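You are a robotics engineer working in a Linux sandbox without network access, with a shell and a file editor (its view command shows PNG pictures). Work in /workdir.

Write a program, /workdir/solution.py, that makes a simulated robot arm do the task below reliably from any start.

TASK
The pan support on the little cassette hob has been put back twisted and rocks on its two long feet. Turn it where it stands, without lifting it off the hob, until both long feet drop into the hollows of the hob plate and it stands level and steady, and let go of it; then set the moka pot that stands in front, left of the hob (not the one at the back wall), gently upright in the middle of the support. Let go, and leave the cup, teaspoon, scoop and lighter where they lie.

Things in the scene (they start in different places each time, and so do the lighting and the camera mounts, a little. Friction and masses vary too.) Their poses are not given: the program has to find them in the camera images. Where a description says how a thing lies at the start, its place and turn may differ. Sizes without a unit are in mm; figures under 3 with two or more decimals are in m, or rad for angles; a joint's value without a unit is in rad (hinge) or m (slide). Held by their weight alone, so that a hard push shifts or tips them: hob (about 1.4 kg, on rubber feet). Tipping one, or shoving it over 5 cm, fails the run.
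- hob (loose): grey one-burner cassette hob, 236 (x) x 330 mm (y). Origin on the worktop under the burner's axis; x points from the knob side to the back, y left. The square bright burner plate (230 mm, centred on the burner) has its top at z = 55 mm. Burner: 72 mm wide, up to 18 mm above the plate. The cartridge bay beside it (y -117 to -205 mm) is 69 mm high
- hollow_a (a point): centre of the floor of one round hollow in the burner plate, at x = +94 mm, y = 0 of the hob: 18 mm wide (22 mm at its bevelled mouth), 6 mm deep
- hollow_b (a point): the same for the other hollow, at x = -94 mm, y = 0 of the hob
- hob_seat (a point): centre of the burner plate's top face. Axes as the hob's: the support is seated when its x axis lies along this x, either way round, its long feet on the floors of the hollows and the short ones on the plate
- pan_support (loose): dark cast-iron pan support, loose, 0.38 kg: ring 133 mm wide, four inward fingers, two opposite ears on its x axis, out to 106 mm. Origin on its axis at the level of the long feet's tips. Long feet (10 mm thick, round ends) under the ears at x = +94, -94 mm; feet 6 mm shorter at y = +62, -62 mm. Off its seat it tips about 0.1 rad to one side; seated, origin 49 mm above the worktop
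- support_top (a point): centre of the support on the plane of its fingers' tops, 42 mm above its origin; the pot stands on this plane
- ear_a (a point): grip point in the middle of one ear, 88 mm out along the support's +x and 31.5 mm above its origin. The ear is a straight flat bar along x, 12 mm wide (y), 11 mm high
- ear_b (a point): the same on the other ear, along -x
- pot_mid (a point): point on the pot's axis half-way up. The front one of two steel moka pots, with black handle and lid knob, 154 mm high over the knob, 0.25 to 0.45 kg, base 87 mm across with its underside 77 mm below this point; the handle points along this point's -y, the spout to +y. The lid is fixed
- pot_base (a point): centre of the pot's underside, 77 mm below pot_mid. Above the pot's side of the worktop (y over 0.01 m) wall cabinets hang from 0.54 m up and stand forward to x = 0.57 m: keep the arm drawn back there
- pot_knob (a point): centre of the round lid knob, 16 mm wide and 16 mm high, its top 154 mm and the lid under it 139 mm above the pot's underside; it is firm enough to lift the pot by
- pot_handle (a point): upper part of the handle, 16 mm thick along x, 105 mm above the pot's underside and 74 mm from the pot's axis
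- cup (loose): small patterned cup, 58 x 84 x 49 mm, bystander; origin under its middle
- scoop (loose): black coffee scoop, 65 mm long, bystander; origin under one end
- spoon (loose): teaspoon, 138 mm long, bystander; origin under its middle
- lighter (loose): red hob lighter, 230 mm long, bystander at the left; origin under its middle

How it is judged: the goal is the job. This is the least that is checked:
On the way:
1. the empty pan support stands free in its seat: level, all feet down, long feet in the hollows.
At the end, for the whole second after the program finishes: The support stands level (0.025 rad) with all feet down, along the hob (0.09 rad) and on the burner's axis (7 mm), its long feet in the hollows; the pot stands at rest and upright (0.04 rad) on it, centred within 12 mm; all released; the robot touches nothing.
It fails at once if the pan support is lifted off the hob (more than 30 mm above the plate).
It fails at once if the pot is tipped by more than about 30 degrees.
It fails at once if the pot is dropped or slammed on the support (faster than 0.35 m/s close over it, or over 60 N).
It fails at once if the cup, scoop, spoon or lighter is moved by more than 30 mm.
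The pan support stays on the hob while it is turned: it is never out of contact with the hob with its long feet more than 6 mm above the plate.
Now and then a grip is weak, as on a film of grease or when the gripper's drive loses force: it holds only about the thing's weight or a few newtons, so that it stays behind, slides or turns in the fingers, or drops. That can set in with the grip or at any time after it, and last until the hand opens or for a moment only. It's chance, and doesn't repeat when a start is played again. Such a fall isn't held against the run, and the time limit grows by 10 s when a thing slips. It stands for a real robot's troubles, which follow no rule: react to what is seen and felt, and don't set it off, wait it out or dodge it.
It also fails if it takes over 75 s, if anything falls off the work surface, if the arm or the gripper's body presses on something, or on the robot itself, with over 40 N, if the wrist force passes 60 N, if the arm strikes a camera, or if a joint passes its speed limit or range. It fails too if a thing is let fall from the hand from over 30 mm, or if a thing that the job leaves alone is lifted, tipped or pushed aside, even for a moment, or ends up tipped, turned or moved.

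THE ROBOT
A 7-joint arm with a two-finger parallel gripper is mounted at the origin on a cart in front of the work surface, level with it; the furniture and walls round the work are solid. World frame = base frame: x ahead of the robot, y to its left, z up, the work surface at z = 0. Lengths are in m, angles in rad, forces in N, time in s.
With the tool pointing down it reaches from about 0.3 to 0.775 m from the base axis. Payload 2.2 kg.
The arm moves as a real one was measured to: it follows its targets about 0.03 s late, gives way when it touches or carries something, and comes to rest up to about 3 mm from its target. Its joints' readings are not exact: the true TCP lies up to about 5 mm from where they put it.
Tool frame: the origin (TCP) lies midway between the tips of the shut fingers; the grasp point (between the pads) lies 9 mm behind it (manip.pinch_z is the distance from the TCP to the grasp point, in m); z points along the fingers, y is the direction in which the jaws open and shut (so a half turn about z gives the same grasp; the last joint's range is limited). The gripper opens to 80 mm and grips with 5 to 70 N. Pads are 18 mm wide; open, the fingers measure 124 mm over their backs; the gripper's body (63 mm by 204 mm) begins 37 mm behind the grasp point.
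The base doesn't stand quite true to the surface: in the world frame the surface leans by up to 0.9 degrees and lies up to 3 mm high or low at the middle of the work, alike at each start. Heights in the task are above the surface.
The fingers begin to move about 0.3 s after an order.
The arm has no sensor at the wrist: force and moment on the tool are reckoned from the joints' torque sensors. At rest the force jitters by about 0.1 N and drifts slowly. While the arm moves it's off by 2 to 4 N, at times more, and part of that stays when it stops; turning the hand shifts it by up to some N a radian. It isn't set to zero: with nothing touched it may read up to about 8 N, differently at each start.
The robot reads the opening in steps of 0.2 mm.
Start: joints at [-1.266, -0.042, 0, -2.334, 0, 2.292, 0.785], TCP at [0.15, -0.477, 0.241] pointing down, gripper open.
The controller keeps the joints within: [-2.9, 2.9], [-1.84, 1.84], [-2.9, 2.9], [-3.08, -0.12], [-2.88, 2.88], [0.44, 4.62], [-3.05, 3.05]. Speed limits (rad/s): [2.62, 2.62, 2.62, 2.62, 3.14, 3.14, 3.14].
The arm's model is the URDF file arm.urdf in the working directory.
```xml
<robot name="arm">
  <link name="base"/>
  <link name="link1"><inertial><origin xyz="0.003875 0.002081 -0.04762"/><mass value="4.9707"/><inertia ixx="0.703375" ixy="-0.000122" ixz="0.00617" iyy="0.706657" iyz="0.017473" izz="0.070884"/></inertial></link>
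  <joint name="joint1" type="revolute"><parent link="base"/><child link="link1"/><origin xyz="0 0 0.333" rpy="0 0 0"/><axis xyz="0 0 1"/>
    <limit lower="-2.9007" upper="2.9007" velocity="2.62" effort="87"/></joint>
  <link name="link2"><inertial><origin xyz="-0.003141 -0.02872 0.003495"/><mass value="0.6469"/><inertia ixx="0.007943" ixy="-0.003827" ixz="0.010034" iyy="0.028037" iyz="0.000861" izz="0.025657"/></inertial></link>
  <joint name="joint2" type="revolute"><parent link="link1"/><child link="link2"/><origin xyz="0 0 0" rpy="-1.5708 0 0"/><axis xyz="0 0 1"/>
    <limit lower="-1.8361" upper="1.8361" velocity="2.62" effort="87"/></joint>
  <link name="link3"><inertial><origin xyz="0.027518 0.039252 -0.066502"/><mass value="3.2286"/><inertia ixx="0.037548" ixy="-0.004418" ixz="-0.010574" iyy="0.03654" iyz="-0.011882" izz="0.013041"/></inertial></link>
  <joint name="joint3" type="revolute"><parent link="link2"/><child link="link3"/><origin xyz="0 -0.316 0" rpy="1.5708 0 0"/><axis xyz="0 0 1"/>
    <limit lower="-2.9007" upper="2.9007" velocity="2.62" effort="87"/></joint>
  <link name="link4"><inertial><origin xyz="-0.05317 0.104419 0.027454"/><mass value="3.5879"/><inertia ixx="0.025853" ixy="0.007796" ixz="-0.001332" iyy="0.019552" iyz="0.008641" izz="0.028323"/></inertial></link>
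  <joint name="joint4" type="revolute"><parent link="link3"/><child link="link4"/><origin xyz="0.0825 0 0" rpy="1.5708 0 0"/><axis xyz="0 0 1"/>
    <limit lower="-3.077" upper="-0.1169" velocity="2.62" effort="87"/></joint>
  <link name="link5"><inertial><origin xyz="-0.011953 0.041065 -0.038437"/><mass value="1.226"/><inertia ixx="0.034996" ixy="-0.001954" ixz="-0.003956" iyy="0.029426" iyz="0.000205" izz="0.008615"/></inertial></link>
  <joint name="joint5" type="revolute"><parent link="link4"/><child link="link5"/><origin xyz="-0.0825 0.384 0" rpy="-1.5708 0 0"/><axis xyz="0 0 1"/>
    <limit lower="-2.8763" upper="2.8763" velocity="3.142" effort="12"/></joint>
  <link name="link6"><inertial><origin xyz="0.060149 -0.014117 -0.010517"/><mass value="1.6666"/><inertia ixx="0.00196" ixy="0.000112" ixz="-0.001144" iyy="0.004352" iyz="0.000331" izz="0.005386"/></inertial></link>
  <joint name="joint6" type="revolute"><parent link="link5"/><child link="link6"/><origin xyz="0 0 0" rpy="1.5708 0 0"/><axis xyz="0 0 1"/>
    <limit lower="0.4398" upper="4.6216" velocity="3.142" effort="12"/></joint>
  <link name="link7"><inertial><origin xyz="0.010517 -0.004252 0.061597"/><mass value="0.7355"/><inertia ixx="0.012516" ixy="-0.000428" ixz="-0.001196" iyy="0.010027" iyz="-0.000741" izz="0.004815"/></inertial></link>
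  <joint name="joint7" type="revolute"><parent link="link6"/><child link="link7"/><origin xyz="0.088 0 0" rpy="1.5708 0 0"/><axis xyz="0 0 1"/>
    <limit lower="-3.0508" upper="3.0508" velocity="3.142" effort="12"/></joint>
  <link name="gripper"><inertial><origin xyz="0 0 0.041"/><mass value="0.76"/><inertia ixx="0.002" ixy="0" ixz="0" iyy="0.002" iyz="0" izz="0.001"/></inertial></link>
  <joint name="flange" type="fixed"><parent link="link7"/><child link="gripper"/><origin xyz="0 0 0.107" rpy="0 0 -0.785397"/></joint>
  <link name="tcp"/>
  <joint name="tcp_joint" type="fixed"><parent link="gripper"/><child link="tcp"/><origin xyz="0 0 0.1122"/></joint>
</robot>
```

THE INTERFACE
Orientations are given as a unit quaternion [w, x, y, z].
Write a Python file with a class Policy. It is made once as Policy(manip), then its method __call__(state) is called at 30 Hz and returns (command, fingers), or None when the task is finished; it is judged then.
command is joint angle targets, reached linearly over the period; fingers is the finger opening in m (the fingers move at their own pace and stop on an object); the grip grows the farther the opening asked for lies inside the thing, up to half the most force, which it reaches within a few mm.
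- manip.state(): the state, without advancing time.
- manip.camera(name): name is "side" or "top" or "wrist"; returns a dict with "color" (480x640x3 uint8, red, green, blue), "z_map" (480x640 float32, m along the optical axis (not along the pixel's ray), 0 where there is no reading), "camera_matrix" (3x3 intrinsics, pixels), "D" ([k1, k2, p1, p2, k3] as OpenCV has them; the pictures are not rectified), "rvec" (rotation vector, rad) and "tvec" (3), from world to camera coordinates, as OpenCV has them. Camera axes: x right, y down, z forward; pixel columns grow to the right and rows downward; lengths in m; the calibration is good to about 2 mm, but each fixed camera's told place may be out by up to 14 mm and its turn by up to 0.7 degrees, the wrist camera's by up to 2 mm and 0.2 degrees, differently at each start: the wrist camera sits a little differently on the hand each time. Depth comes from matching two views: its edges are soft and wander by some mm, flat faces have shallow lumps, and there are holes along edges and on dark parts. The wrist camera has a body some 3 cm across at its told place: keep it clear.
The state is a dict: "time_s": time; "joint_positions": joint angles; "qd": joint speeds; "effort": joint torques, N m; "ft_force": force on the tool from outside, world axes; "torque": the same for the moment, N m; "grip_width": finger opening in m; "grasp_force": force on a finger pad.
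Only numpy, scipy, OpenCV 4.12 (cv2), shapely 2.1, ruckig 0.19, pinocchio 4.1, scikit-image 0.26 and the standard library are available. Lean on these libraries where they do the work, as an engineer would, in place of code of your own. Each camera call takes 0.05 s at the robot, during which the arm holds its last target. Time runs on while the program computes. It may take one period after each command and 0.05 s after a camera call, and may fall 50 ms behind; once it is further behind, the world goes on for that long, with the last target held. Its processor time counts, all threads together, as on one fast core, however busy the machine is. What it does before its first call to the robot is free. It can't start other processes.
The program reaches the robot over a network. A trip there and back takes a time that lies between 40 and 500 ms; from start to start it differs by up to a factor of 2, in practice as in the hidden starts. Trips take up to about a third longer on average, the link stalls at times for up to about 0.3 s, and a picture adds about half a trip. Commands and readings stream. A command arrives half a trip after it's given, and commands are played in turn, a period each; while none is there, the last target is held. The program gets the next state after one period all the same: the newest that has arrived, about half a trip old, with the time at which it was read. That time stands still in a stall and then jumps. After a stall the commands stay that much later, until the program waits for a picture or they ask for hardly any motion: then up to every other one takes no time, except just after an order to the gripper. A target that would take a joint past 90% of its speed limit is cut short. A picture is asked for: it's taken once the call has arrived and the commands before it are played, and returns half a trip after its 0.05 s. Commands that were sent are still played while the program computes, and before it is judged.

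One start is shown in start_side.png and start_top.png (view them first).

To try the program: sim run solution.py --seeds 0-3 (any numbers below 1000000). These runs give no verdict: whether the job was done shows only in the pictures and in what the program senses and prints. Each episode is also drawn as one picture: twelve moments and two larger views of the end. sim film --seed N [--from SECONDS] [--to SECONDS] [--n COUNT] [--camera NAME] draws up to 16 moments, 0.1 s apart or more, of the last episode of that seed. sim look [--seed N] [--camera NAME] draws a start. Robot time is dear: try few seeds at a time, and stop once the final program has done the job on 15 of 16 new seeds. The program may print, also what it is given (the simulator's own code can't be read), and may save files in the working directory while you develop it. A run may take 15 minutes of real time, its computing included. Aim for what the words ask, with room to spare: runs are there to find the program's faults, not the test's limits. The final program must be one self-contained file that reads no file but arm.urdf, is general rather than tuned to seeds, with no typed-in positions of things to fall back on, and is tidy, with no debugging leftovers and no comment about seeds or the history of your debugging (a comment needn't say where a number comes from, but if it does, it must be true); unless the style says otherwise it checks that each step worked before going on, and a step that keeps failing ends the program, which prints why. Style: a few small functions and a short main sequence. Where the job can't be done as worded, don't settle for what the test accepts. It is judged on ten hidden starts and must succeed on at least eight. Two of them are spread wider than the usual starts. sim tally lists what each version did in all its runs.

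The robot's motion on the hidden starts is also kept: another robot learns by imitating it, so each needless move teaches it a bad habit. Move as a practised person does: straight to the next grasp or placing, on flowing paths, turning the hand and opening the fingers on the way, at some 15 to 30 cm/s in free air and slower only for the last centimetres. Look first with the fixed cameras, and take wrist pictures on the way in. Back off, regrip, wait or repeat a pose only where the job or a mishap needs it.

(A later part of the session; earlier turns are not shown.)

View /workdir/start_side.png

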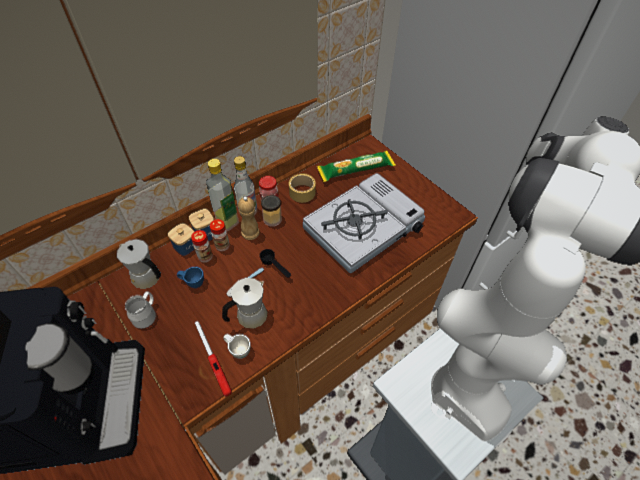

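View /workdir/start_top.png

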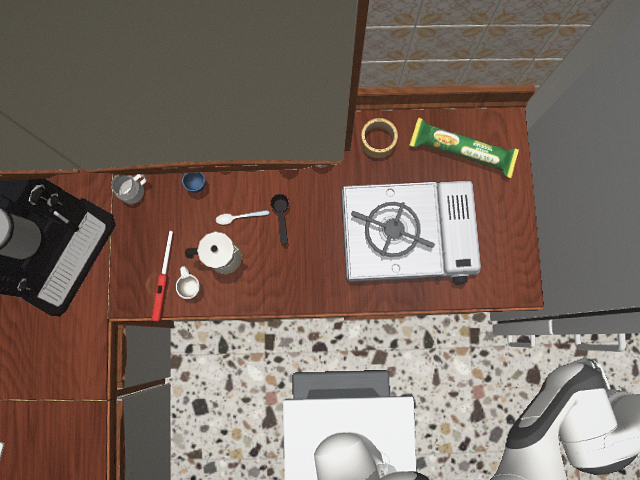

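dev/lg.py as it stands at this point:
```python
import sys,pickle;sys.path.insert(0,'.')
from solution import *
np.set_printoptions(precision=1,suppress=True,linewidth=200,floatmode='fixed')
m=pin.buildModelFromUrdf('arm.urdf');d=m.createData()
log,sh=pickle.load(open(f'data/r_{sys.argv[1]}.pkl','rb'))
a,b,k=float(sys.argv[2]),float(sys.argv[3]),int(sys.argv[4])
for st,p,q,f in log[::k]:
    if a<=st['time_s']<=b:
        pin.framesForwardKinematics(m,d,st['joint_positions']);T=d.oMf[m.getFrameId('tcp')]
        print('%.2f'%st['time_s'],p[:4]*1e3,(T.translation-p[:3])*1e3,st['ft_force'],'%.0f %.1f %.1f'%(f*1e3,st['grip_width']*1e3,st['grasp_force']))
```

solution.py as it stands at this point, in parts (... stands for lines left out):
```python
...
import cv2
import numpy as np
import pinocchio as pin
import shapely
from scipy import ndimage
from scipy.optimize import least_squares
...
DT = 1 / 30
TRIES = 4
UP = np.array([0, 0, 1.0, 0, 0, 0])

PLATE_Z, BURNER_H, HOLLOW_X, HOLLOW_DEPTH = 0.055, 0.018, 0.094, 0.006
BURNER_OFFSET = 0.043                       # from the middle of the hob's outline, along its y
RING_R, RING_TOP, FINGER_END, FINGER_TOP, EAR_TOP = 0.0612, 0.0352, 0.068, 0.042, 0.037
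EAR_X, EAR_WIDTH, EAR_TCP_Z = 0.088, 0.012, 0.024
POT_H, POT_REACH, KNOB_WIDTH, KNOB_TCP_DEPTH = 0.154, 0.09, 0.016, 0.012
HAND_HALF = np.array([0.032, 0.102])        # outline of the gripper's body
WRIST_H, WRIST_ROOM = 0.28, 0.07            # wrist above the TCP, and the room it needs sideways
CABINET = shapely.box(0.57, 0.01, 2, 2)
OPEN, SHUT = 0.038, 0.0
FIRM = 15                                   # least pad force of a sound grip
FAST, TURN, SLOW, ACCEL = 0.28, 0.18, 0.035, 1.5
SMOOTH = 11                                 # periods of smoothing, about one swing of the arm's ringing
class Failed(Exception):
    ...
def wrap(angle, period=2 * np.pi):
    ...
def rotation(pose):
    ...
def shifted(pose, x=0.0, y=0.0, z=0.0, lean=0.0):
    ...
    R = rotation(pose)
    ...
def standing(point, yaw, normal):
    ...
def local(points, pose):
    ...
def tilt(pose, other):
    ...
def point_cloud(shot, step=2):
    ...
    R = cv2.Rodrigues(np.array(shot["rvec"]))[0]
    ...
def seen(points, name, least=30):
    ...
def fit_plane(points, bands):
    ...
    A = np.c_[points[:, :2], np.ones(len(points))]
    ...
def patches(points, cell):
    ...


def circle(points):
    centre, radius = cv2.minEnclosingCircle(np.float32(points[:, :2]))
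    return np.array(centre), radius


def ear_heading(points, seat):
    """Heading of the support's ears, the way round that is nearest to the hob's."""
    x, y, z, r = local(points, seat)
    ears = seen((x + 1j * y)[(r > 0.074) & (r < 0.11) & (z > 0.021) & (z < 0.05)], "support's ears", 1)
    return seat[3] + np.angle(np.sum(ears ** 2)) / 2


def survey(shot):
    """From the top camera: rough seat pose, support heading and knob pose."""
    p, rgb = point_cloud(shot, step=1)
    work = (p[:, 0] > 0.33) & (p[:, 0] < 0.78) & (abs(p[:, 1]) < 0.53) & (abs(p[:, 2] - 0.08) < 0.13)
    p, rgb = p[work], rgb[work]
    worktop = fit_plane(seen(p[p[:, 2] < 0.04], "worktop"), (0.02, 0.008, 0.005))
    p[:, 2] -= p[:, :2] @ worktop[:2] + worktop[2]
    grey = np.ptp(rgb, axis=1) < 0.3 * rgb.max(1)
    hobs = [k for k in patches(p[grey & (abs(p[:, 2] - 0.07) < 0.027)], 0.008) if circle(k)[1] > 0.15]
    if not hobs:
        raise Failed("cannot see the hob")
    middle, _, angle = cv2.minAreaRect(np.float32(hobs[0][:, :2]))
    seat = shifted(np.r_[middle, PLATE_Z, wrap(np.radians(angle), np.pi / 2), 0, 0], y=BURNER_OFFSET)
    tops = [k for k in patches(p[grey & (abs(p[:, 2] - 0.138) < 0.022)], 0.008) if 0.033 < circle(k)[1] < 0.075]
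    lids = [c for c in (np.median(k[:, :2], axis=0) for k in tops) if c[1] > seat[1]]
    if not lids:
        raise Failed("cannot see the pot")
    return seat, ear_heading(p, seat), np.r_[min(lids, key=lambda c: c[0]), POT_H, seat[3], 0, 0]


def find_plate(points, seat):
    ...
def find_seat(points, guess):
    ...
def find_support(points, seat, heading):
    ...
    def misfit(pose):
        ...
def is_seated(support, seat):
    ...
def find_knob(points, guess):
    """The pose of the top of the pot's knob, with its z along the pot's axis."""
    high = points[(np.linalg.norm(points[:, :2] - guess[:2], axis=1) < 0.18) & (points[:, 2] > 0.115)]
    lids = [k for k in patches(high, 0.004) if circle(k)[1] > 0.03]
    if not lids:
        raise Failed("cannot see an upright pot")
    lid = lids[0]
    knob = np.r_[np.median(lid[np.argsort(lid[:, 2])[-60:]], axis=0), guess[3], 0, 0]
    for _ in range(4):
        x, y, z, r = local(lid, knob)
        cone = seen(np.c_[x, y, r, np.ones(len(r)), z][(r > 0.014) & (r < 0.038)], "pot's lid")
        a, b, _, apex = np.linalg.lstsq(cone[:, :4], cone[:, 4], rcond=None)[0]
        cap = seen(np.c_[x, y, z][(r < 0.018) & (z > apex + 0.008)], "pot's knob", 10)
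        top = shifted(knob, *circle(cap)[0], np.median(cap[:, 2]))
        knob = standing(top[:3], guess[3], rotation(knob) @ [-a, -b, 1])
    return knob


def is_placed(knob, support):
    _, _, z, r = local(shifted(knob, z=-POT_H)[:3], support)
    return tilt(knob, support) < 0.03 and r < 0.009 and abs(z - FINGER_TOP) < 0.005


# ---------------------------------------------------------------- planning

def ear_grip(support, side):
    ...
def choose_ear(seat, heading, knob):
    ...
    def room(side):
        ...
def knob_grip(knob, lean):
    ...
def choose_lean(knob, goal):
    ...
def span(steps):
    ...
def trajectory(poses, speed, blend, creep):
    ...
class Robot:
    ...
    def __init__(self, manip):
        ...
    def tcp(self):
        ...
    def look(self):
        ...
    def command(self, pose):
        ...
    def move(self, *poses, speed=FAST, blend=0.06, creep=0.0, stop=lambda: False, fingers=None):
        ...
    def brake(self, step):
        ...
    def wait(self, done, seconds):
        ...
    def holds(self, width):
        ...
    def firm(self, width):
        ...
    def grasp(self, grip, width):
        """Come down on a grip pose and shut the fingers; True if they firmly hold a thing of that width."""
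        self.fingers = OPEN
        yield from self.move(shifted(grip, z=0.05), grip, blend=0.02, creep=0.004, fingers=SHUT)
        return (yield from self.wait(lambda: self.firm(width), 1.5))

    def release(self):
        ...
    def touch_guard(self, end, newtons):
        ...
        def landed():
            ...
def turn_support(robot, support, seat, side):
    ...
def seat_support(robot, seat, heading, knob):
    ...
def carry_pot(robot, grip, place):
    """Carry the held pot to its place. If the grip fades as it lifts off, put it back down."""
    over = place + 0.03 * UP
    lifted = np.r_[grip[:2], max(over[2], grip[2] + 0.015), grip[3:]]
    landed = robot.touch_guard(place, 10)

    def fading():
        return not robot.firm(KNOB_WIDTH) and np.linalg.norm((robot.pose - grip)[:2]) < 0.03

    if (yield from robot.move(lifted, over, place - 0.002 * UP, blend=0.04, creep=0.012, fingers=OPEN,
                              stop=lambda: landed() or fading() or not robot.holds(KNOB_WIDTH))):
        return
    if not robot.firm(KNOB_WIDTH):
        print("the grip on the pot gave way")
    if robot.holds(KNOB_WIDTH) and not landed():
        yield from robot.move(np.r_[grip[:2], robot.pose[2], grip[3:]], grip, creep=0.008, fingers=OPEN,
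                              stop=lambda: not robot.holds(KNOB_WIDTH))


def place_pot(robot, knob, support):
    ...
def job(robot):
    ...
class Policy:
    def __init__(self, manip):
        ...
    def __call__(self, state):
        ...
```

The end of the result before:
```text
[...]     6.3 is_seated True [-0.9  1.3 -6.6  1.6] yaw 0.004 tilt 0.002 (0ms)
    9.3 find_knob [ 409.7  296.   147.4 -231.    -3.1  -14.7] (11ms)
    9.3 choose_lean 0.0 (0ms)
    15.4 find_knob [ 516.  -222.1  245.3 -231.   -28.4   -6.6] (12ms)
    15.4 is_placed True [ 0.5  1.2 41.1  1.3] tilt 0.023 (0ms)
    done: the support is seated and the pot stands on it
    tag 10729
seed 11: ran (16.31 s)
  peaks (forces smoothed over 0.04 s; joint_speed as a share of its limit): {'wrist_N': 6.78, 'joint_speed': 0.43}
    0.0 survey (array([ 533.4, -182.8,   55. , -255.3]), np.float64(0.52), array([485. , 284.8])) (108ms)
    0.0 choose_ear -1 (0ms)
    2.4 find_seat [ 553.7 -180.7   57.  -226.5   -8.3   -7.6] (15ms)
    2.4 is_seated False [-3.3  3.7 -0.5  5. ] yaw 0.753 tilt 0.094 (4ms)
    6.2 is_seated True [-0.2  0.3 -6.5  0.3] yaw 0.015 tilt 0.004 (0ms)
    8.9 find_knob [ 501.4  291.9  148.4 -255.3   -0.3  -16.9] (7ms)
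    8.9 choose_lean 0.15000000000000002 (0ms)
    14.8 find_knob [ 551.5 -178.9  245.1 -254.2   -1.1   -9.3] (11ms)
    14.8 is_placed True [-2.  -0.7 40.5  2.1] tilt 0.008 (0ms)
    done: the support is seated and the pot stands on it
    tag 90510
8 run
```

```bash
cd /workdir; head -8 dev/ed.py > dev/edh.py; cat dev/edh.py - > dev/ed2.py <<'E'
between("    for _ in range(4):\n        x, y, z, r = local(lid","\n\ndef is_placed",'''    for _ in range(5):
        x, y, z, r = local(lid, knob)
        terms = np.c_[x, y, r, np.ones(len(r))]
        sample = seen(np.c_[terms, z][(r > 0.014) & (r < 0.036)], "pot's lid")
        cone = np.linalg.lstsq(sample[:, :4], sample[:, 4], rcond=None)[0]
        on_lid = (abs(terms @ cone - z) < 0.002) & (r < 0.05)
        centre, _ = circle(np.c_[x, y][on_lid])
        top = shifted(knob, *centre, cone[3] + KNOB_OVER_APEX)
        knob = standing(top[:3], guess[3], rotation(knob) @ [-cone[0], -cone[1], 1])
    return knob
''')
rep('''The pose of the top of the pot's knob, with its z along the pot's axis."""''','''The pose of the knob's top, z along the pot's axis, from the cone and outline of the lid."""''')
rep("HAND_HALF =","KNOB_OVER_APEX = 0.0113                     # knob's top above the apex of the lid's cone\nHAND_HALF =")
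between("    middle, _, angle","    tops =","    seat = shifted(outline(hobs[0]), y=BURNER_OFFSET, z=PLATE_Z)\n")
rep("def ear_heading(",'''def outline(points):
    """The pose on the worktop of the tightest rectangle round the points, ignoring small lugs."""
    yaws = np.linspace(-np.pi / 4, np.pi / 4, 121)
    turned = (points[::2, 0] + 1j * points[::2, 1]) * np.exp(-1j * yaws)[:, None]
    low, high = np.percentile([turned.real, turned.imag], [1.5, 98.5], axis=2)
    best = np.prod(high - low, axis=0).argmin()
    return shifted(np.r_[0, 0, 0, yaws[best], 0, 0], *(low + high)[:, best] / 2)


def ear_heading(''')
open('solution.py','w').write(s)
E
python dev/ed2.py; cat > dev/t3.py <<'E'
import sys,pickle,glob,time;sys.path.insert(0,'.')
from solution import *
np.set_printoptions(precision=1,suppress=True,linewidth=200)
def lk(s):
    P=point_cloud(s[1])[0];x,y,z,_=local(P,s[2]);return P[(abs(x) > 0.02) | (abs(y) > 0.07) | (z < -0.007)]
for f in sorted(glob.glob('data/r_*')):
    log,sh=pickle.load(open(f,'rb'));t=time.process_time();s,h,k=survey(sh[0][1]);t=time.process_time()-t;S=find_seat(lk(sh[1]),s)
    print(f,'%.2f'%t,(S-s)[:4]*1e3,find_knob(lk(sh[3]),k)*1e3,find_knob(lk(sh[-1]),sh[-1][2])*1e3)
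E
OMP_NUM_THREADS=1 python dev/t3.py; python dev/lg.py 35686 3 7 2;python dev/lg.py 35686 12.8 15 1
```

```text
data/r_10729.pkl 0.15 [ 6.6 -4.7  1.5 18.8] [ 410.   295.5  147.4 -196.3    0.5  -11.8] [ 522.8 -221.3  246.2 -231.    32.   -27.4]
data/r_22460.pkl 0.11 [ 6.3  4.5  2.5 14.2] [ 464.9  265.8  148.7 -117.8   18.9    1.9] [ 542.9 -107.6  244.9 -120.8   -1.   -15.9]
data/r_28443.pkl 0.12 [ 2.1  9.2  1.3 35.6] [457.4 276.7 149.1 117.8   4.2 -15. ] [527.6 -19.6 244.   72.7   5.7 -21. ]
data/r_35686.pkl 0.12 [-1.7  0.7  2.9  0.9] [ 434.2  281.7  149.5 -130.9    3.   -12.1] [ 559.1 -120.8  245.6 -149.9   34.   -29.9]
data/r_59792.pkl 0.14 [17.  -1.8  1.3 20.5] [ 450.9  277.6  147.3 -222.5   -3.8  -11.8] [ 555.1 -164.7  244.2 -256.1  -14.4  -36.9]
data/r_64295.pkl 0.12 [ 3.8  5.2  3.6 24.7] [472.4 209.4 150.9 -78.5   0.8  -7. ] [ 524.3 -159.6  250.   -81.9  121.2  -78.2]
data/r_88858.pkl 0.11 [-11.7  -6.4   2.6   0.4] [450.7 160.5 151.4 144.    3.4 -10.3] [ 496.9 -119.1  249.6   84.5   98.5  -42.4]
data/r_90510.pkl 0.12 [17.  -0.4  2.  21.5] [ 502.2  291.6  148.4 -248.7    8.1  -15. ] [ 552.3 -178.9  245.1 -254.2    4.3  -11.3]
3.02 [ 522.1  -84.4  201.9 -977.3] [ 0.5 -1.7  2.5] [0.7 0.6 0.8] 38 80.0 0.0
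3.09 [ 520.9  -81.9  197.1 -978.2] [ 1.6 -4.1  7.1] [0.6 0.6 1.0] 38 80.0 0.0
3.16 [ 519.2  -78.1  189.8 -979.7] [ 2.6 -7.3 12.9] [0.7 0.1 1.0] 38 80.0 0.0
3.23 [ 516.8  -72.9  179.9 -981.7] [  3.5 -10.3  18.6] [ 0.4 -0.5  1.8] 38 80.0 0.0
3.29 [ 513.9  -66.7  167.7 -984.1] [  4.4 -12.9  24.1] [ 1.2 -0.0  1.9] 38 79.2 0.0
3.36 [ 511.0  -60.5  153.3 -986.4] [  4.7 -14.2  28.8] [ 0.3 -1.5  0.8] 38 74.5 0.0
3.42 [ 508.6  -55.3  137.9 -988.5] [  3.8 -13.2  32.0] [ 0.3 -1.0  0.8] 38 68.4 0.0
3.48 [ 506.7  -51.4  122.9 -990.0] [  2.7 -12.0  36.4] [ 0.4 -2.4  1.3] 38 63.5 0.0
3.56 [ 505.6  -48.9  109.5 -991.0] [ 0.2 -6.8 30.7] [-1.5 -0.2  0.4] 38 55.1 0.0
3.62 [ 505.0  -47.7   98.3 -991.5] [-0.6 -4.2 28.1] [-0.4 -0.6  0.1] 38 49.4 0.0
3.69 [ 504.8  -47.5   89.8 -991.6] [-1.5 -1.5 19.9] [-1.1 -1.6 -1.2] 38 41.8 0.0
3.75 [ 504.8  -47.5   84.6 -991.6] [-1.8 -0.5 14.1] [-1.0 -2.4 -2.6] 38 39.1 0.0
3.83 [ 504.8  -47.5   82.1 -991.6] [-1.5 -0.1  6.1] [ 0.1 -2.2 -2.3] 38 38.1 0.0
3.89 [ 504.8  -47.5   81.1 -991.6] [-1.2 -0.0  1.4] [ 0.2 -0.9 -1.8] 0 38.1 0.0
3.96 [ 504.8  -47.5   80.6 -991.6] [-1.0 -0.0 -0.6] [-0.1 -1.5 -1.0] 0 38.1 0.0
4.03 [ 504.8  -47.5   80.5 -991.6] [-0.8 -0.0 -0.6] [-0.3 -1.0 -0.3] 0 37.9 0.0
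4.09 [ 504.8  -47.5   80.5 -991.6] [-0.4 -0.1 -0.3] [ 0.0 -0.9 -0.3] 0 37.9 0.0
4.16 [ 504.8  -47.5   80.5 -991.6] [-0.3 -0.1 -0.3] [-0.3 -1.0 -0.3] 0 37.9 0.0
4.22 [ 504.8  -47.5   80.5 -991.6] [-0.3 -0.1 -0.3] [-0.2 -1.1 -0.5] 0 37.9 0.0
4.29 [ 504.8  -47.5   80.5 -991.6] [-0.3 -0.1 -0.3] [-0.2 -1.1 -0.2] 0 37.9 0.0
4.36 [ 504.8  -47.5   80.5 -991.6] [-0.3 -0.1 -0.3] [-0.3 -1.2 -0.2] 0 33.9 0.0
4.42 [ 504.8  -47.5   80.5 -991.6] [-0.3 -0.1 -0.3] [-0.3 -1.1 -0.4] 0 28.0 0.0
4.49 [ 504.8  -47.5   80.5 -991.6] [-0.3 -0.1 -0.3] [ 0.1 -1.0 -0.3] 0 21.4 0.0
4.56 [ 504.8  -47.5   80.5 -991.6] [-0.4 -0.2 -0.3] [-1.8 -1.5  0.7] 0 14.8 0.6
4.61 [ 504.7  -47.7   80.6 -989.2] [-0.2 -0.1 -0.3] [-2.0 -1.3  0.9] 0 11.8 35.0
4.69 [ 503.8  -48.4   80.6 -977.4] [ 0.7  0.7 -0.3] [ 0.0 -0.4  0.3] 0 11.8 35.0
4.76 [ 502.1  -50.0   80.6 -952.2] [ 2.4  2.3 -0.4] [-0.1 -0.6  0.2] 0 11.8 35.0
4.81 [ 499.5  -52.5   80.7 -913.4] [ 5.0  4.8 -0.4] [-0.2 -0.3  1.0] 0 11.8 35.0
4.89 [ 496.1  -56.0   80.8 -861.1] [ 7.9  7.8 -0.7] [0.6 0.2 2.8] 0 11.8 35.2
4.95 [ 492.0  -60.6   80.9 -795.6] [10.7 11.2 -0.7] [1.2 0.0 1.9] 0 11.8 35.2
5.03 [ 487.6  -65.9   81.0 -722.3] [11.5 13.1 -0.8] [0.6 0.2 2.7] 0 11.8 35.2
5.09 [ 483.5  -71.5   81.1 -647.3] [11.2 14.1 -0.9] [-0.2  0.5  2.6] 0 11.8 35.2
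5.16 [ 479.8  -77.3   81.2 -572.1] [10.1 14.1 -1.0] [-0.9  0.5  1.6] 0 11.8 35.2
5.22 [ 476.4  -83.3   81.3 -496.5] [ 8.7 13.9 -1.0] [-2.2 -1.1  0.7] 0 11.8 35.2
5.29 [ 473.5  -89.4   81.4 -420.7] [ 7.5 13.8 -1.0] [-2.3 -1.9 -0.0] 0 11.8 35.2
5.36 [ 471.1  -95.3   81.5 -349.0] [ 6.4 13.6 -1.1] [-2.1 -1.4  1.1] 0 11.8 35.4
5.42 [ 469.3 -100.3   81.5 -287.4] [ 5.3 12.6 -1.0] [-0.8 -0.2 -0.9] 0 11.8 35.2
5.49 [ 467.9 -104.6   81.5 -237.0] [ 4.0 10.8 -1.0] [-2.5  0.3 -0.7] 0 11.8 35.2
5.56 [ 467.1 -107.9   81.6 -197.8] [ 2.8  8.2 -1.0] [-3.2 -0.1 -0.4] 0 11.8 35.2
5.62 [ 466.6 -110.3   81.5 -170.0] [ 1.8  5.7 -0.9] [-2.2 -2.2 -0.6] 0 11.8 35.2
5.69 [ 466.3 -111.6   81.0 -154.1] [ 0.8  3.1 -0.5] [-0.8 -2.6 -0.8] 0 11.8 35.1
5.76 [ 466.2 -112.5   80.1 -144.1] [0.1 1.2 0.2] [-0.9 -0.7 -0.6] 0 11.8 35.0
5.83 [ 466.1 -113.1   79.0 -137.0] [-0.6  1.1  0.8] [-1.0 -0.3 -2.4] 0 11.8 35.0
5.89 [ 466.0 -113.5   77.9 -132.6] [-1.2  1.4  1.3] [-1.1  0.1 -2.2] 0 11.8 35.0
5.96 [ 466.0 -113.7   76.8 -130.8] [-1.3  1.1  1.7] [-2.1 -0.3 -1.3] 0 11.8 35.0
6.03 [ 466.0 -113.7   76.0 -130.7] [-1.5  0.5  1.6] [-2.4  0.1  0.1] 38 11.8 35.0
6.09 [ 466.0 -113.7   75.7 -130.7] [-1.6  0.2  1.0] [-3.8  0.7  1.2] 38 11.8 35.0
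6.16 [ 466.0 -113.7   75.6 -130.7] [-1.7  0.3  0.5] [-4.1  1.2  2.2] 38 11.8 35.0
6.22 [ 466.0 -113.7   75.6 -130.7] [-1.7  0.3  0.3] [-4.3  1.5  2.4] 38 11.8 35.0
6.29 [ 466.0 -113.7   75.6 -130.7] [-1.7  0.3  0.2] [-4.4  1.6  2.5] 38 11.8 35.0
6.36 [ 466.0 -113.7   75.6 -130.7] [-1.7  0.3  0.2] [-4.4  1.6  2.6] 38 11.8 35.0
6.42 [ 466.0 -113.7   75.6 -130.7] [-1.5  0.2  0.2] [-1.7 -0.0  0.9] 38 13.3 0.0
6.47 [ 466.0 -113.7   75.6 -130.7] [-1.0  0.1  0.3] [-1.1 -0.4  1.5] 38 17.2 0.0
6.55 [ 466.0 -113.7   75.6 -130.7] [-0.9  0.1  0.1] [-1.2 -0.2  1.4] 38 24.1 0.0
6.81 [ 466.0 -113.7   76.0 -130.7] [-0.9  0.1 -0.4] [-1.2 -0.3  1.6] 38 37.9 0.0
6.88 [ 466.0 -113.7   77.9 -130.7] [-0.9  0.1 -2.3] [-0.9 -0.3  1.7] 38 37.9 0.0
6.94 [ 466.0 -113.7   82.5 -130.7] [-0.9  0.1 -6.8] [-1.2 -0.5  1.7] 38 37.9 0.0
12.82 [ 545.5  -99.1  259.7 -149.9] [-30.6  93.8   3.5] [-1.3 -0.9 -4.3] 0 13.8 35.0
12.85 [ 547.3 -104.9  257.8 -149.9] [-29.6  90.6   5.4] [-0.7  0.3 -4.9] 0 13.8 35.0
12.88 [ 548.7 -109.9  255.8 -149.9] [-28.4  86.6   7.4] [-0.9  0.9 -3.3] 0 13.8 35.0
12.93 [ 550.0 -114.1  253.7 -149.9] [-26.3  79.7   9.4] [-2.6  0.0 -2.7] 0 13.8 35.0
12.96 [ 551.0 -117.4  251.5 -149.9] [-24.7  74.2  11.5] [-3.4 -0.2 -2.8] 0 13.8 35.0
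12.99 [ 551.7 -120.0  249.2 -149.9] [-22.9  67.9  13.6] [-2.6  0.5 -3.6] 0 13.8 35.0
13.03 [ 552.2 -121.7  247.0 -149.9] [-20.9  60.7  15.7] [-3.1  0.3 -2.4] 0 13.8 35.0
13.06 [ 552.5 -122.7  244.9 -149.9] [-18.7  52.9  17.4] [-2.1  0.3 -2.2] 0 13.8 35.0
13.09 [ 552.7 -123.2  243.1 -149.9] [-16.4  44.7  18.8] [-3.5 -0.1 -2.1] 0 13.8 35.0
13.12 [ 552.7 -123.4  241.5 -149.9] [-14.5  38.5  19.7] [-2.6 -1.2 -1.3] 0 13.8 35.0
13.14 [ 552.8 -123.4  240.3 -149.9] [-12.8  32.4  20.2] [-1.8 -2.0 -2.2] 0 13.8 35.0
13.19 [ 552.8 -123.5  239.1 -149.9] [-9.7 21.3 18.8] [-0.7 -2.8 -2.2] 0 13.8 35.0
13.22 [ 552.8 -123.5  238.1 -149.9] [-8.0 15.1 17.6] [-1.5 -3.0 -3.2] 0 13.8 35.0
13.24 [ 552.8 -123.5  237.2 -149.9] [-7.2 12.3 17.4] [-1.0 -2.2 -3.5] 0 13.8 35.0
13.29 [ 552.8 -123.5  236.4 -149.9] [-4.9  5.7 14.4] [-0.7 -2.7 -2.5] 0 13.8 35.0
13.32 [ 552.8 -123.5  235.7 -149.9] [-3.6  2.6 12.6] [-1.3 -3.0 -3.3] 0 13.8 35.0
13.36 [ 552.8 -123.5  235.1 -149.9] [-2.6  0.5 10.8] [-2.0 -1.8 -3.7] 0 13.8 35.0
13.39 [ 552.8 -123.5  234.7 -149.9] [-2.0 -0.8  8.9] [-2.0 -2.0 -3.6] 38 13.8 35.0
13.43 [ 552.8 -123.5  234.3 -149.9] [-1.6 -1.4  7.1] [-1.9 -1.6 -3.5] 38 13.8 35.0
13.46 [ 552.8 -123.5  234.0 -149.9] [-1.3 -1.4  5.4] [-1.8 -1.3 -3.2] 38 13.8 35.0
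13.49 [ 552.8 -123.5  233.9 -149.9] [-1.1 -1.1  4.1] [-1.4 -0.8 -2.9] 38 13.8 35.0
13.52 [ 552.8 -123.5  233.8 -149.9] [-1.0 -0.8  3.2] [-1.8 -1.1 -2.9] 38 13.8 35.0
13.56 [ 552.8 -123.5  233.8 -149.9] [-1.0 -0.2  2.1] [-1.4 -0.8 -3.1] 38 13.8 35.0
13.59 [ 552.8 -123.5  233.8 -149.9] [-1.0  0.0  1.5] [-1.5 -0.8 -3.2] 38 13.8 35.0
13.62 [ 552.8 -123.5  233.8 -149.9] [-1.0  0.1  1.2] [-1.2 -0.7 -0.8] 38 13.8 35.0
13.66 [ 552.8 -123.5  233.8 -149.9] [-0.8 -0.0  1.0] [-1.5 -0.9 -0.9] 38 13.8 35.0
13.69 [ 552.8 -123.5  233.8 -149.9] [-0.7 -0.1  0.9] [-1.4 -1.1  0.3] 38 13.8 35.0
13.72 [ 552.8 -123.5  233.8 -149.9] [-0.6 -0.1  0.8] [-1.7 -1.1  0.7] 38 13.8 35.0
13.75 [ 552.8 -123.5  233.8 -149.9] [-0.5 -0.1  0.8] [-1.9 -0.9  1.3] 38 13.8 35.0
13.78 [ 552.8 -123.5  233.8 -149.9] [-0.4 -0.1  0.8] [-1.9 -0.7  1.7] 38 13.8 35.0
13.82 [ 552.8 -123.5  233.8 -149.9] [-0.4 -0.2  0.7] [-1.8 -1.0  2.2] 38 13.8 35.0
13.86 [ 552.8 -123.5  233.8 -149.9] [-0.4 -0.2  0.7] [-2.0 -0.9  2.3] 38 13.8 35.0
13.89 [ 552.8 -123.5  233.8 -149.9] [-0.4 -0.2  0.7] [-1.9 -0.9  2.4] 38 13.8 35.0
13.93 [ 552.8 -123.5  233.8 -149.9] [-0.4 -0.1  0.7] [-2.0 -1.0  2.3] 38 13.8 35.0
13.96 [ 552.8 -123.5  233.8 -149.9] [-0.4 -0.2  0.7] [-1.9 -0.9  2.4] 38 13.8 35.0
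13.99 [ 552.8 -123.5  233.8 -149.9] [-0.4 -0.2  0.7] [-1.9 -0.9  2.3] 38 13.8 35.0
14.03 [ 552.8 -123.5  233.8 -149.9] [-0.4 -0.2  0.7] [-1.9 -0.5  2.3] 38 14.5 3.6
14.06 [ 552.8 -123.5  233.8 -149.9] [-0.4 -0.2  0.6] [-1.7 -1.0  1.1] 38 16.5 0.0
14.09 [ 552.8 -123.5  233.8 -149.9] [-0.6 -0.1  0.3] [-1.8 -1.2  0.9] 38 19.2 0.0
14.12 [ 552.8 -123.5  233.8 -149.9] [-0.7 -0.1  0.1] [-2.0 -1.0  0.8] 38 21.4 0.0
14.16 [ 552.8 -123.5  233.8 -149.9] [-0.7 -0.1 -0.2] [-2.4 -1.5  0.5] 38 25.3 0.0
14.19 [ 552.7 -123.5  233.9 -149.9] [-0.7 -0.1 -0.4] [-2.4 -1.7  0.7] 38 28.5 0.0
14.22 [ 552.6 -123.4  234.2 -149.9] [-0.4 -0.2 -0.7] [-2.6 -1.6  0.6] 38 32.0 0.0
14.25 [ 552.3 -123.4  234.8 -149.9] [-0.1 -0.2 -1.3] [-2.4 -1.6  1.0] 38 34.2 0.0
14.28 [ 551.8 -123.3  235.9 -149.9] [ 0.4 -0.3 -2.4] [-2.6 -1.5  0.8] 38 36.2 0.0
14.32 [ 551.0 -123.2  237.6 -149.9] [ 1.1 -0.4 -4.1] [-2.6 -1.7  1.0] 38 37.1 0.0
14.35 [ 550.0 -123.0  240.0 -149.9] [ 2.2 -0.6 -6.6] [-2.3 -1.8  0.8] 38 37.6 0.0
14.38 [ 548.6 -122.8  243.0 -149.9] [ 3.6 -0.8 -9.6] [-2.5 -1.7  0.8] 38 37.9 0.0
14.43 [ 547.1 -122.5  246.4 -149.9] [  5.1  -1.0 -13.0] [-2.5 -1.7  0.8] 38 37.9 0.0
14.46 [ 545.4 -122.3  250.2 -149.9] [  6.8  -1.3 -16.7] [-2.5 -1.8  0.8] 38 37.9 0.0
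14.49 [ 543.6 -122.0  254.1 -149.9] [  8.6  -1.6 -20.6] [-2.7 -1.8  0.7] 38 37.9 0.0
14.53 [ 541.8 -121.7  258.0 -149.9] [ 10.4  -1.9 -24.5] [-2.6 -1.7  0.3] 38 37.9 0.0
14.56 [ 540.1 -121.4  261.8 -149.9] [ 12.2  -2.2 -28.0] [-2.4 -2.0 -0.3] 38 37.9 0.0
14.59 [ 538.4 -121.1  265.5 -149.9] [ 13.9  -2.5 -30.8] [-2.4 -1.7 -1.1] 38 37.9 0.0
14.62 [ 537.0 -120.9  268.8 -149.9] [ 15.1  -2.8 -32.4] [-2.3 -1.8 -1.9] 38 37.9 0.0
14.66 [ 535.7 -120.7  271.6 -149.9] [ 15.6  -2.9 -32.7] [-2.3 -1.5 -2.2] 38 37.9 0.0
14.68 [ 534.7 -120.5  273.8 -149.9] [ 15.6  -2.9 -32.4] [-1.4 -1.9 -2.3] 38 37.9 0.0
14.72 [ 534.0 -120.4  275.3 -149.9] [ 14.1  -2.7 -28.8] [-1.6 -2.1 -1.6] 38 37.9 0.0
14.76 [ 533.6 -120.3  276.2 -149.9] [ 12.5  -2.4 -24.8] [-1.6 -1.4 -0.8] 38 37.9 0.0
14.79 [ 533.4 -120.3  276.7 -149.9] [ 10.6  -2.1 -20.2] [-3.1 -1.9  0.0] 38 37.9 0.0
14.82 [ 533.3 -120.3  276.9 -149.9] [  8.4  -1.7 -15.4] [-1.9 -2.5  1.3] 38 37.9 0.0
14.86 [ 533.3 -120.3  276.9 -149.9] [  6.3  -1.2 -10.8] [-1.9 -2.4  0.9] 38 37.9 0.0
14.89 [ 533.3 -120.3  276.9 -149.9] [ 4.4 -0.8 -6.9] [-2.1 -2.7  1.1] 38 37.9 0.0
```

```bash
cd /workdir; cat dev/edh.py - > dev/ed3.py <<'E'
between("    lid = lids[0]\n","\n\ndef is_placed",'''    lid = lids[0]
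    knob = np.r_[np.median(lid[np.argsort(lid[:, 2])[-60:]], axis=0), 0, 0, 0]

    def misfit(free, cone):
        _, _, z, r = local(cone, np.insert(free, 3, 0))
        return z + KNOB_OVER_APEX + LID_SLOPE * r

    for _ in range(3):
        r = local(lid, knob)[3]
        cone = seen(lid[(r > 0.012) & (r < 0.038)], "pot's lid")
        fit = least_squares(misfit, np.delete(knob, 3), args=(cone,), loss="soft_l1", f_scale=0.0005,
                            x_scale=[1, 1, 1, 30, 30], gtol=None, ftol=1e-4, max_nfev=15)
        knob = np.insert(fit.x, 3, 0)
    if np.median(abs(fit.fun)) > 0.001:
        raise Failed("cannot see an upright pot")
    return standing(knob[:3], guess[3], rotation(knob)[:, 2])
''')
rep("from the cone and outline of the lid","by fitting the lid's cone")
rep("KNOB_OVER_APEX = 0.0113                     # knob's top above the apex of the lid's cone","LID_SLOPE, KNOB_OVER_APEX = 0.23, 0.0113    # the lid is a shallow cone, its apex inside the knob")
open('solution.py','w').write(s)
E
python dev/ed3.py;time OMP_NUM_THREADS=1 python dev/t3.py
```

```bash
cd /workdir; ls pics; cp pics/film_*_8.png pics/a.png
```

View /workdir/pics/a.png

```text
data/r_10729.pkl 0.14 [ 6.6 -4.7  1.5 18.8] [ 409.8  296.9  147.1 -196.3   -5.   -21.5] [ 520.8 -222.3  245.2 -231.     6.5  -13.7]
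data/r_22460.pkl 0.10 [ 6.3  4.5  2.5 14.2] [ 461.2  269.7  148.8 -117.8   -8.2  -22.6] [ 542.5 -109.   244.8 -120.8   -2.5   -4.9]
data/r_28443.pkl 0.11 [ 2.1  9.2  1.3 35.6] [457.2 276.1 148.9 117.8   2.  -10.9] [527.3 -20.7 243.9  72.7   2.7 -13.6]
data/r_35686.pkl 0.12 [-1.7  0.7  2.9  0.9] [ 433.5  282.8  149.3 -130.9   -2.3  -18.2] [ 553.7 -123.2  245.9 -149.9   -0.3   -8.1]
data/r_59792.pkl 0.12 [17.  -1.8  1.3 20.5] [ 451.3  278.   147.  -222.5   -0.6  -13.9] [ 555.6 -168.7  244.1 -256.1   -3.2   -6.9]
data/r_64295.pkl 0.10 [ 3.8  5.2  3.6 24.7] [472.3 209.8 150.7 -78.5   0.6 -10.6] [ 519.  -162.4  246.7  -81.9    5.8   -4.6]
data/r_88858.pkl 0.11 [-11.7  -6.4   2.6   0.4] [449.6 159.2 151.1 144.   -5.3  -3.2] [ 496.1 -119.8  245.8   84.5    7.   -14.1]
data/r_90510.pkl 0.10 [17.  -0.4  2.  21.5] [ 500.9  292.5  148.3 -248.7   -3.4  -19. ] [ 550.7 -178.8  244.9 -254.2   -6.1   -9.8]

real	0m2.932s
user	0m2.413s
sys	0m0.285s
```

```text
a.png
b.png
film_12_0.png
film_12_1.png
film_12_2.png
film_12_3.png
film_16_0.png
film_16_1.png
film_16_2.png
film_16_3.png
film_24_10.png
film_24_11.png
film_24_4.png
film_24_5.png
film_24_6.png
film_24_7.png
film_24_8.png
film_24_9.png
```

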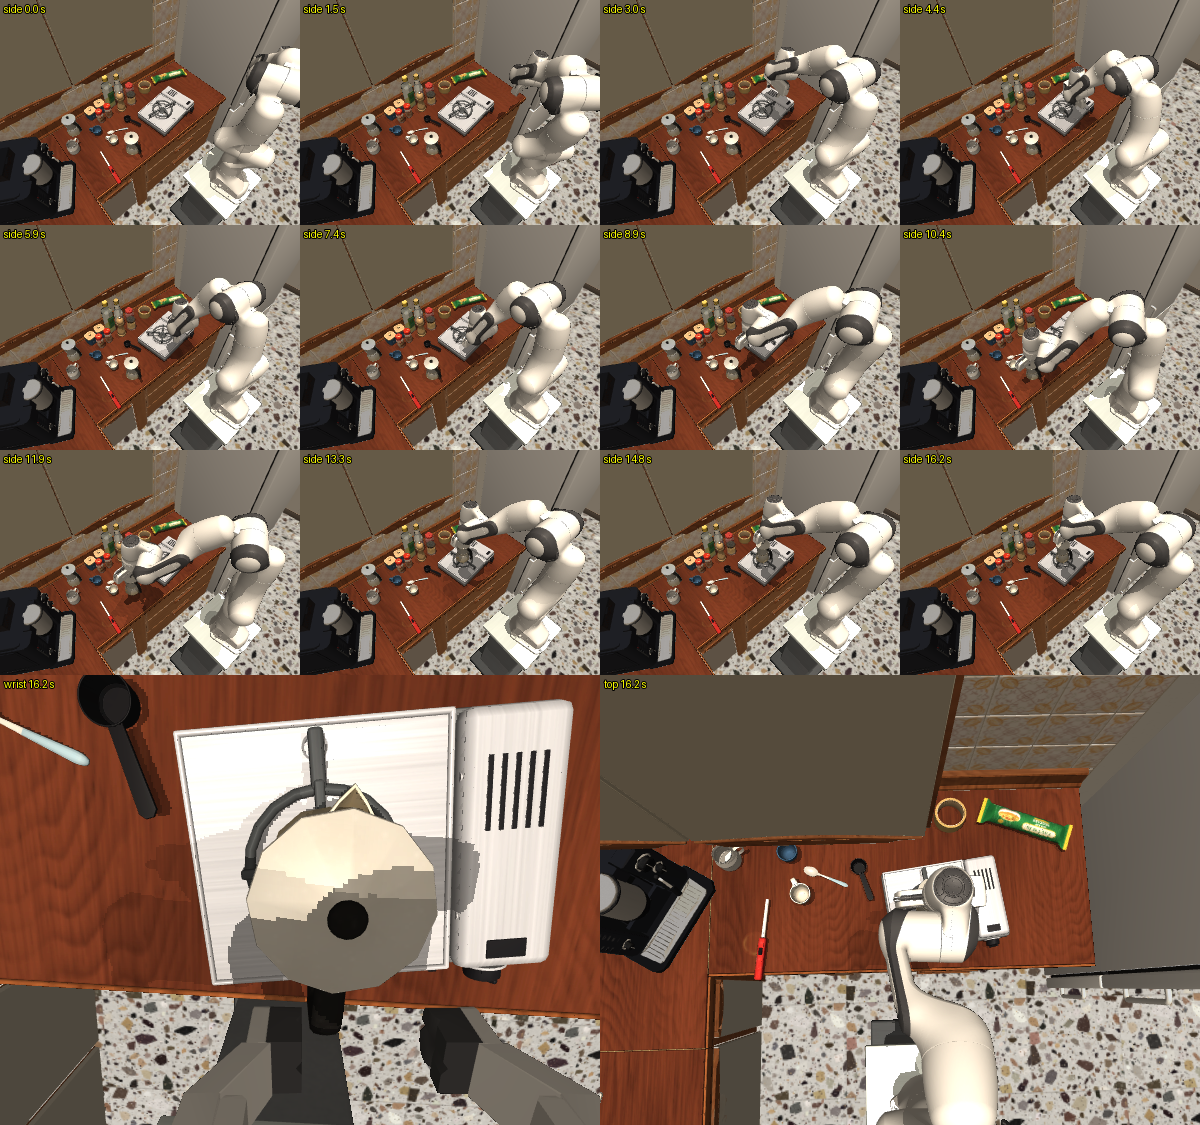

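```bash
cd /workdir; cat dev/edh.py - > dev/ed4.py <<'E'
rep("if robot.holds(KNOB_WIDTH) and not landed():","if robot.holds(KNOB_WIDTH) and span(robot.pose - place) > 0.02:")
rep("        return (yield from self.wait(lambda: self.firm(width), 1.5))","""        yield from self.wait(lambda: self.state["grip_width"] < width or self.state["grasp_force"] > 1, 2.5)
        return (yield from self.wait(lambda: self.firm(width), 0.4))""")
open('solution.py','w').write(s)
E
python dev/ed4.py; rm data/r_*
cat solution.py dev/tail.py - > dev/fa.py <<'E'
choose_ear=lambda *a:1
choose_lean=lambda *a:0.35
E
cat solution.py dev/tail.py - > dev/fb.py <<'E'
_Q=Policy
class Policy(_Q):
    n=0;m=0
    def __call__(s,st):
        st=dict(st)
        if st['grasp_force']>20:
            if s.robot.pose[2]<.1:
                s.n+=1
                if 17<s.n<22: st['grip_width']=.02
            else:
                s.m+=1
                if 12<s.m<30: st['grasp_force']=5
        return super().__call__(st)
E
cat solution.py dev/tail.py - > dev/fc.py <<'E'
_Q=Policy
class Policy(_Q):
    m=0
    def __call__(s,st):
        if s.m or (st['grasp_force']>20 and s.robot.pose[2]>.2): s.m+=1
        r=super().__call__(st)
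        if r and 0<s.m<10: r=(r[0],0.02)
        return r
E
(sim run dev/fa.py --seeds 9; sim run dev/fb.py --seeds 7; sim run dev/fc.py --seeds 10) | grep -v -e printed -e choose
```

```text
seed 9: ran (16.37 s, 0.06 s of it while the program computed)
  peaks (forces smoothed over 0.04 s; joint_speed as a share of its limit): {'wrist_N': 7.76, 'joint_speed': 0.56}
    0.0 survey (array([ 508.5, -115.3,   55. ,  144. ]), np.float64(-0.53), array([463.1, 163.1])) (158ms)
    2.6 find_seat [ 497.4 -120.9   57.7  141.5   -2.1  -13.5] (15ms)
    2.6 is_seated False [ 2.1  3.6 -0.6  4.1] yaw -0.644 tilt 0.093 (0ms)
    7.8 find_seat [ 498.  -119.9   57.7  141.5   -4.2  -10.7] (7ms)
    7.8 is_seated True [-1.3  0.4 -6.5  1.4] yaw -0.007 tilt 0.001 (0ms)
    9.5 find_knob [450.  159.7 151.2 144.   -3.8  -7. ] (20ms)
    14.8 find_knob [ 493.4 -118.8  245.2  147.5   -8.   -14.9] (28ms)
    14.8 is_placed True [-1.6 -1.2 40.   2. ] tilt 0.007 (3ms)
    done: the support is seated and the pot stands on it
    tag 88858
seed 9 drawn, picture: /workdir/pics/film_25_9.png
1 run
seed 7: ran (24.68 s, 0.06 s of it while the program computed)
  peaks (forces smoothed over 0.04 s; joint_speed as a share of its limit): {'wrist_N': 8.05, 'joint_speed': 0.42}
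    0.0 survey (array([ 554.9, -126.2,   55. , -130.9]), np.float64(-1.0), array([435.9, 275.3])) (152ms)
    2.7 find_seat [ 553.6 -125.2   57.9 -131.3   -2.4   -9.9] (15ms)
    2.7 is_seated False [-1.   3.6 -0.5  3.8] yaw -0.861 tilt 0.094 (0ms)
    6.0 is_seated False [ 1.9 -0.2 -0.9  1.9] yaw -0.429 tilt 0.101 (3ms)
    7.2 find_seat [ 553.8 -125.5   57.7 -129.3   -1.6  -10.7] (11ms)
    7.2 is_seated False [-0.8 -0.7 -0.5  1.1] yaw -0.435 tilt 0.096 (0ms)
    10.7 is_seated True [ 0.9  0.3 -6.   1. ] yaw -0.002 tilt 0.014 (0ms)
    13.2 find_knob [ 432.8  282.6  149.3 -130.9   -8.   -18.6] (19ms)
    the grip on the pot gave way
    17.7 find_knob [ 434.9  281.6  149.1 -129.    -2.6  -14.3] (19ms)
    17.7 is_placed False [-172.4  386.1  -49.5  422.9] tilt 0.013 (0ms)
    23.1 find_knob [ 553.  -122.9  245.8 -129.8   -1.1   -6.8] (15ms)
    23.1 is_placed True [-1.3  0.6 40.4  1.5] tilt 0.014 (0ms)
    done: the support is seated and the pot stands on it
    tag 35686
seed 7 drawn, picture: /workdir/pics/film_26_7.png
1 run
seed 10: ran (15.89 s, 0.09 s of it while the program computed)
  peaks (forces smoothed over 0.04 s; joint_speed as a share of its limit): {'wrist_N': 5.87, 'joint_speed': 0.45}
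    0.0 survey (array([ 513.5, -222. ,   55. , -196.3]), np.float64(-1.02), array([408.4, 289. ])) (156ms)
    2.4 find_seat [ 519.9 -227.1   56.4 -168.9   -5.5   -9.2] (12ms)
    2.4 is_seated False [ 0.5 -2.2 -0.4  2.3] yaw -0.817 tilt 0.095 (0ms)
    6.5 is_seated True [-1.1  1.1 -6.5  1.6] yaw 0.001 tilt 0.004 (0ms)
    9.5 find_knob [ 409.8  295.7  147.1 -196.3   -1.8  -13.4] (16ms)
    the grip on the pot gave way
    stopped: cannot see an upright pot
    tag 10729
seed 10 drawn, picture: /workdir/pics/film_27_10.png
1 run
```

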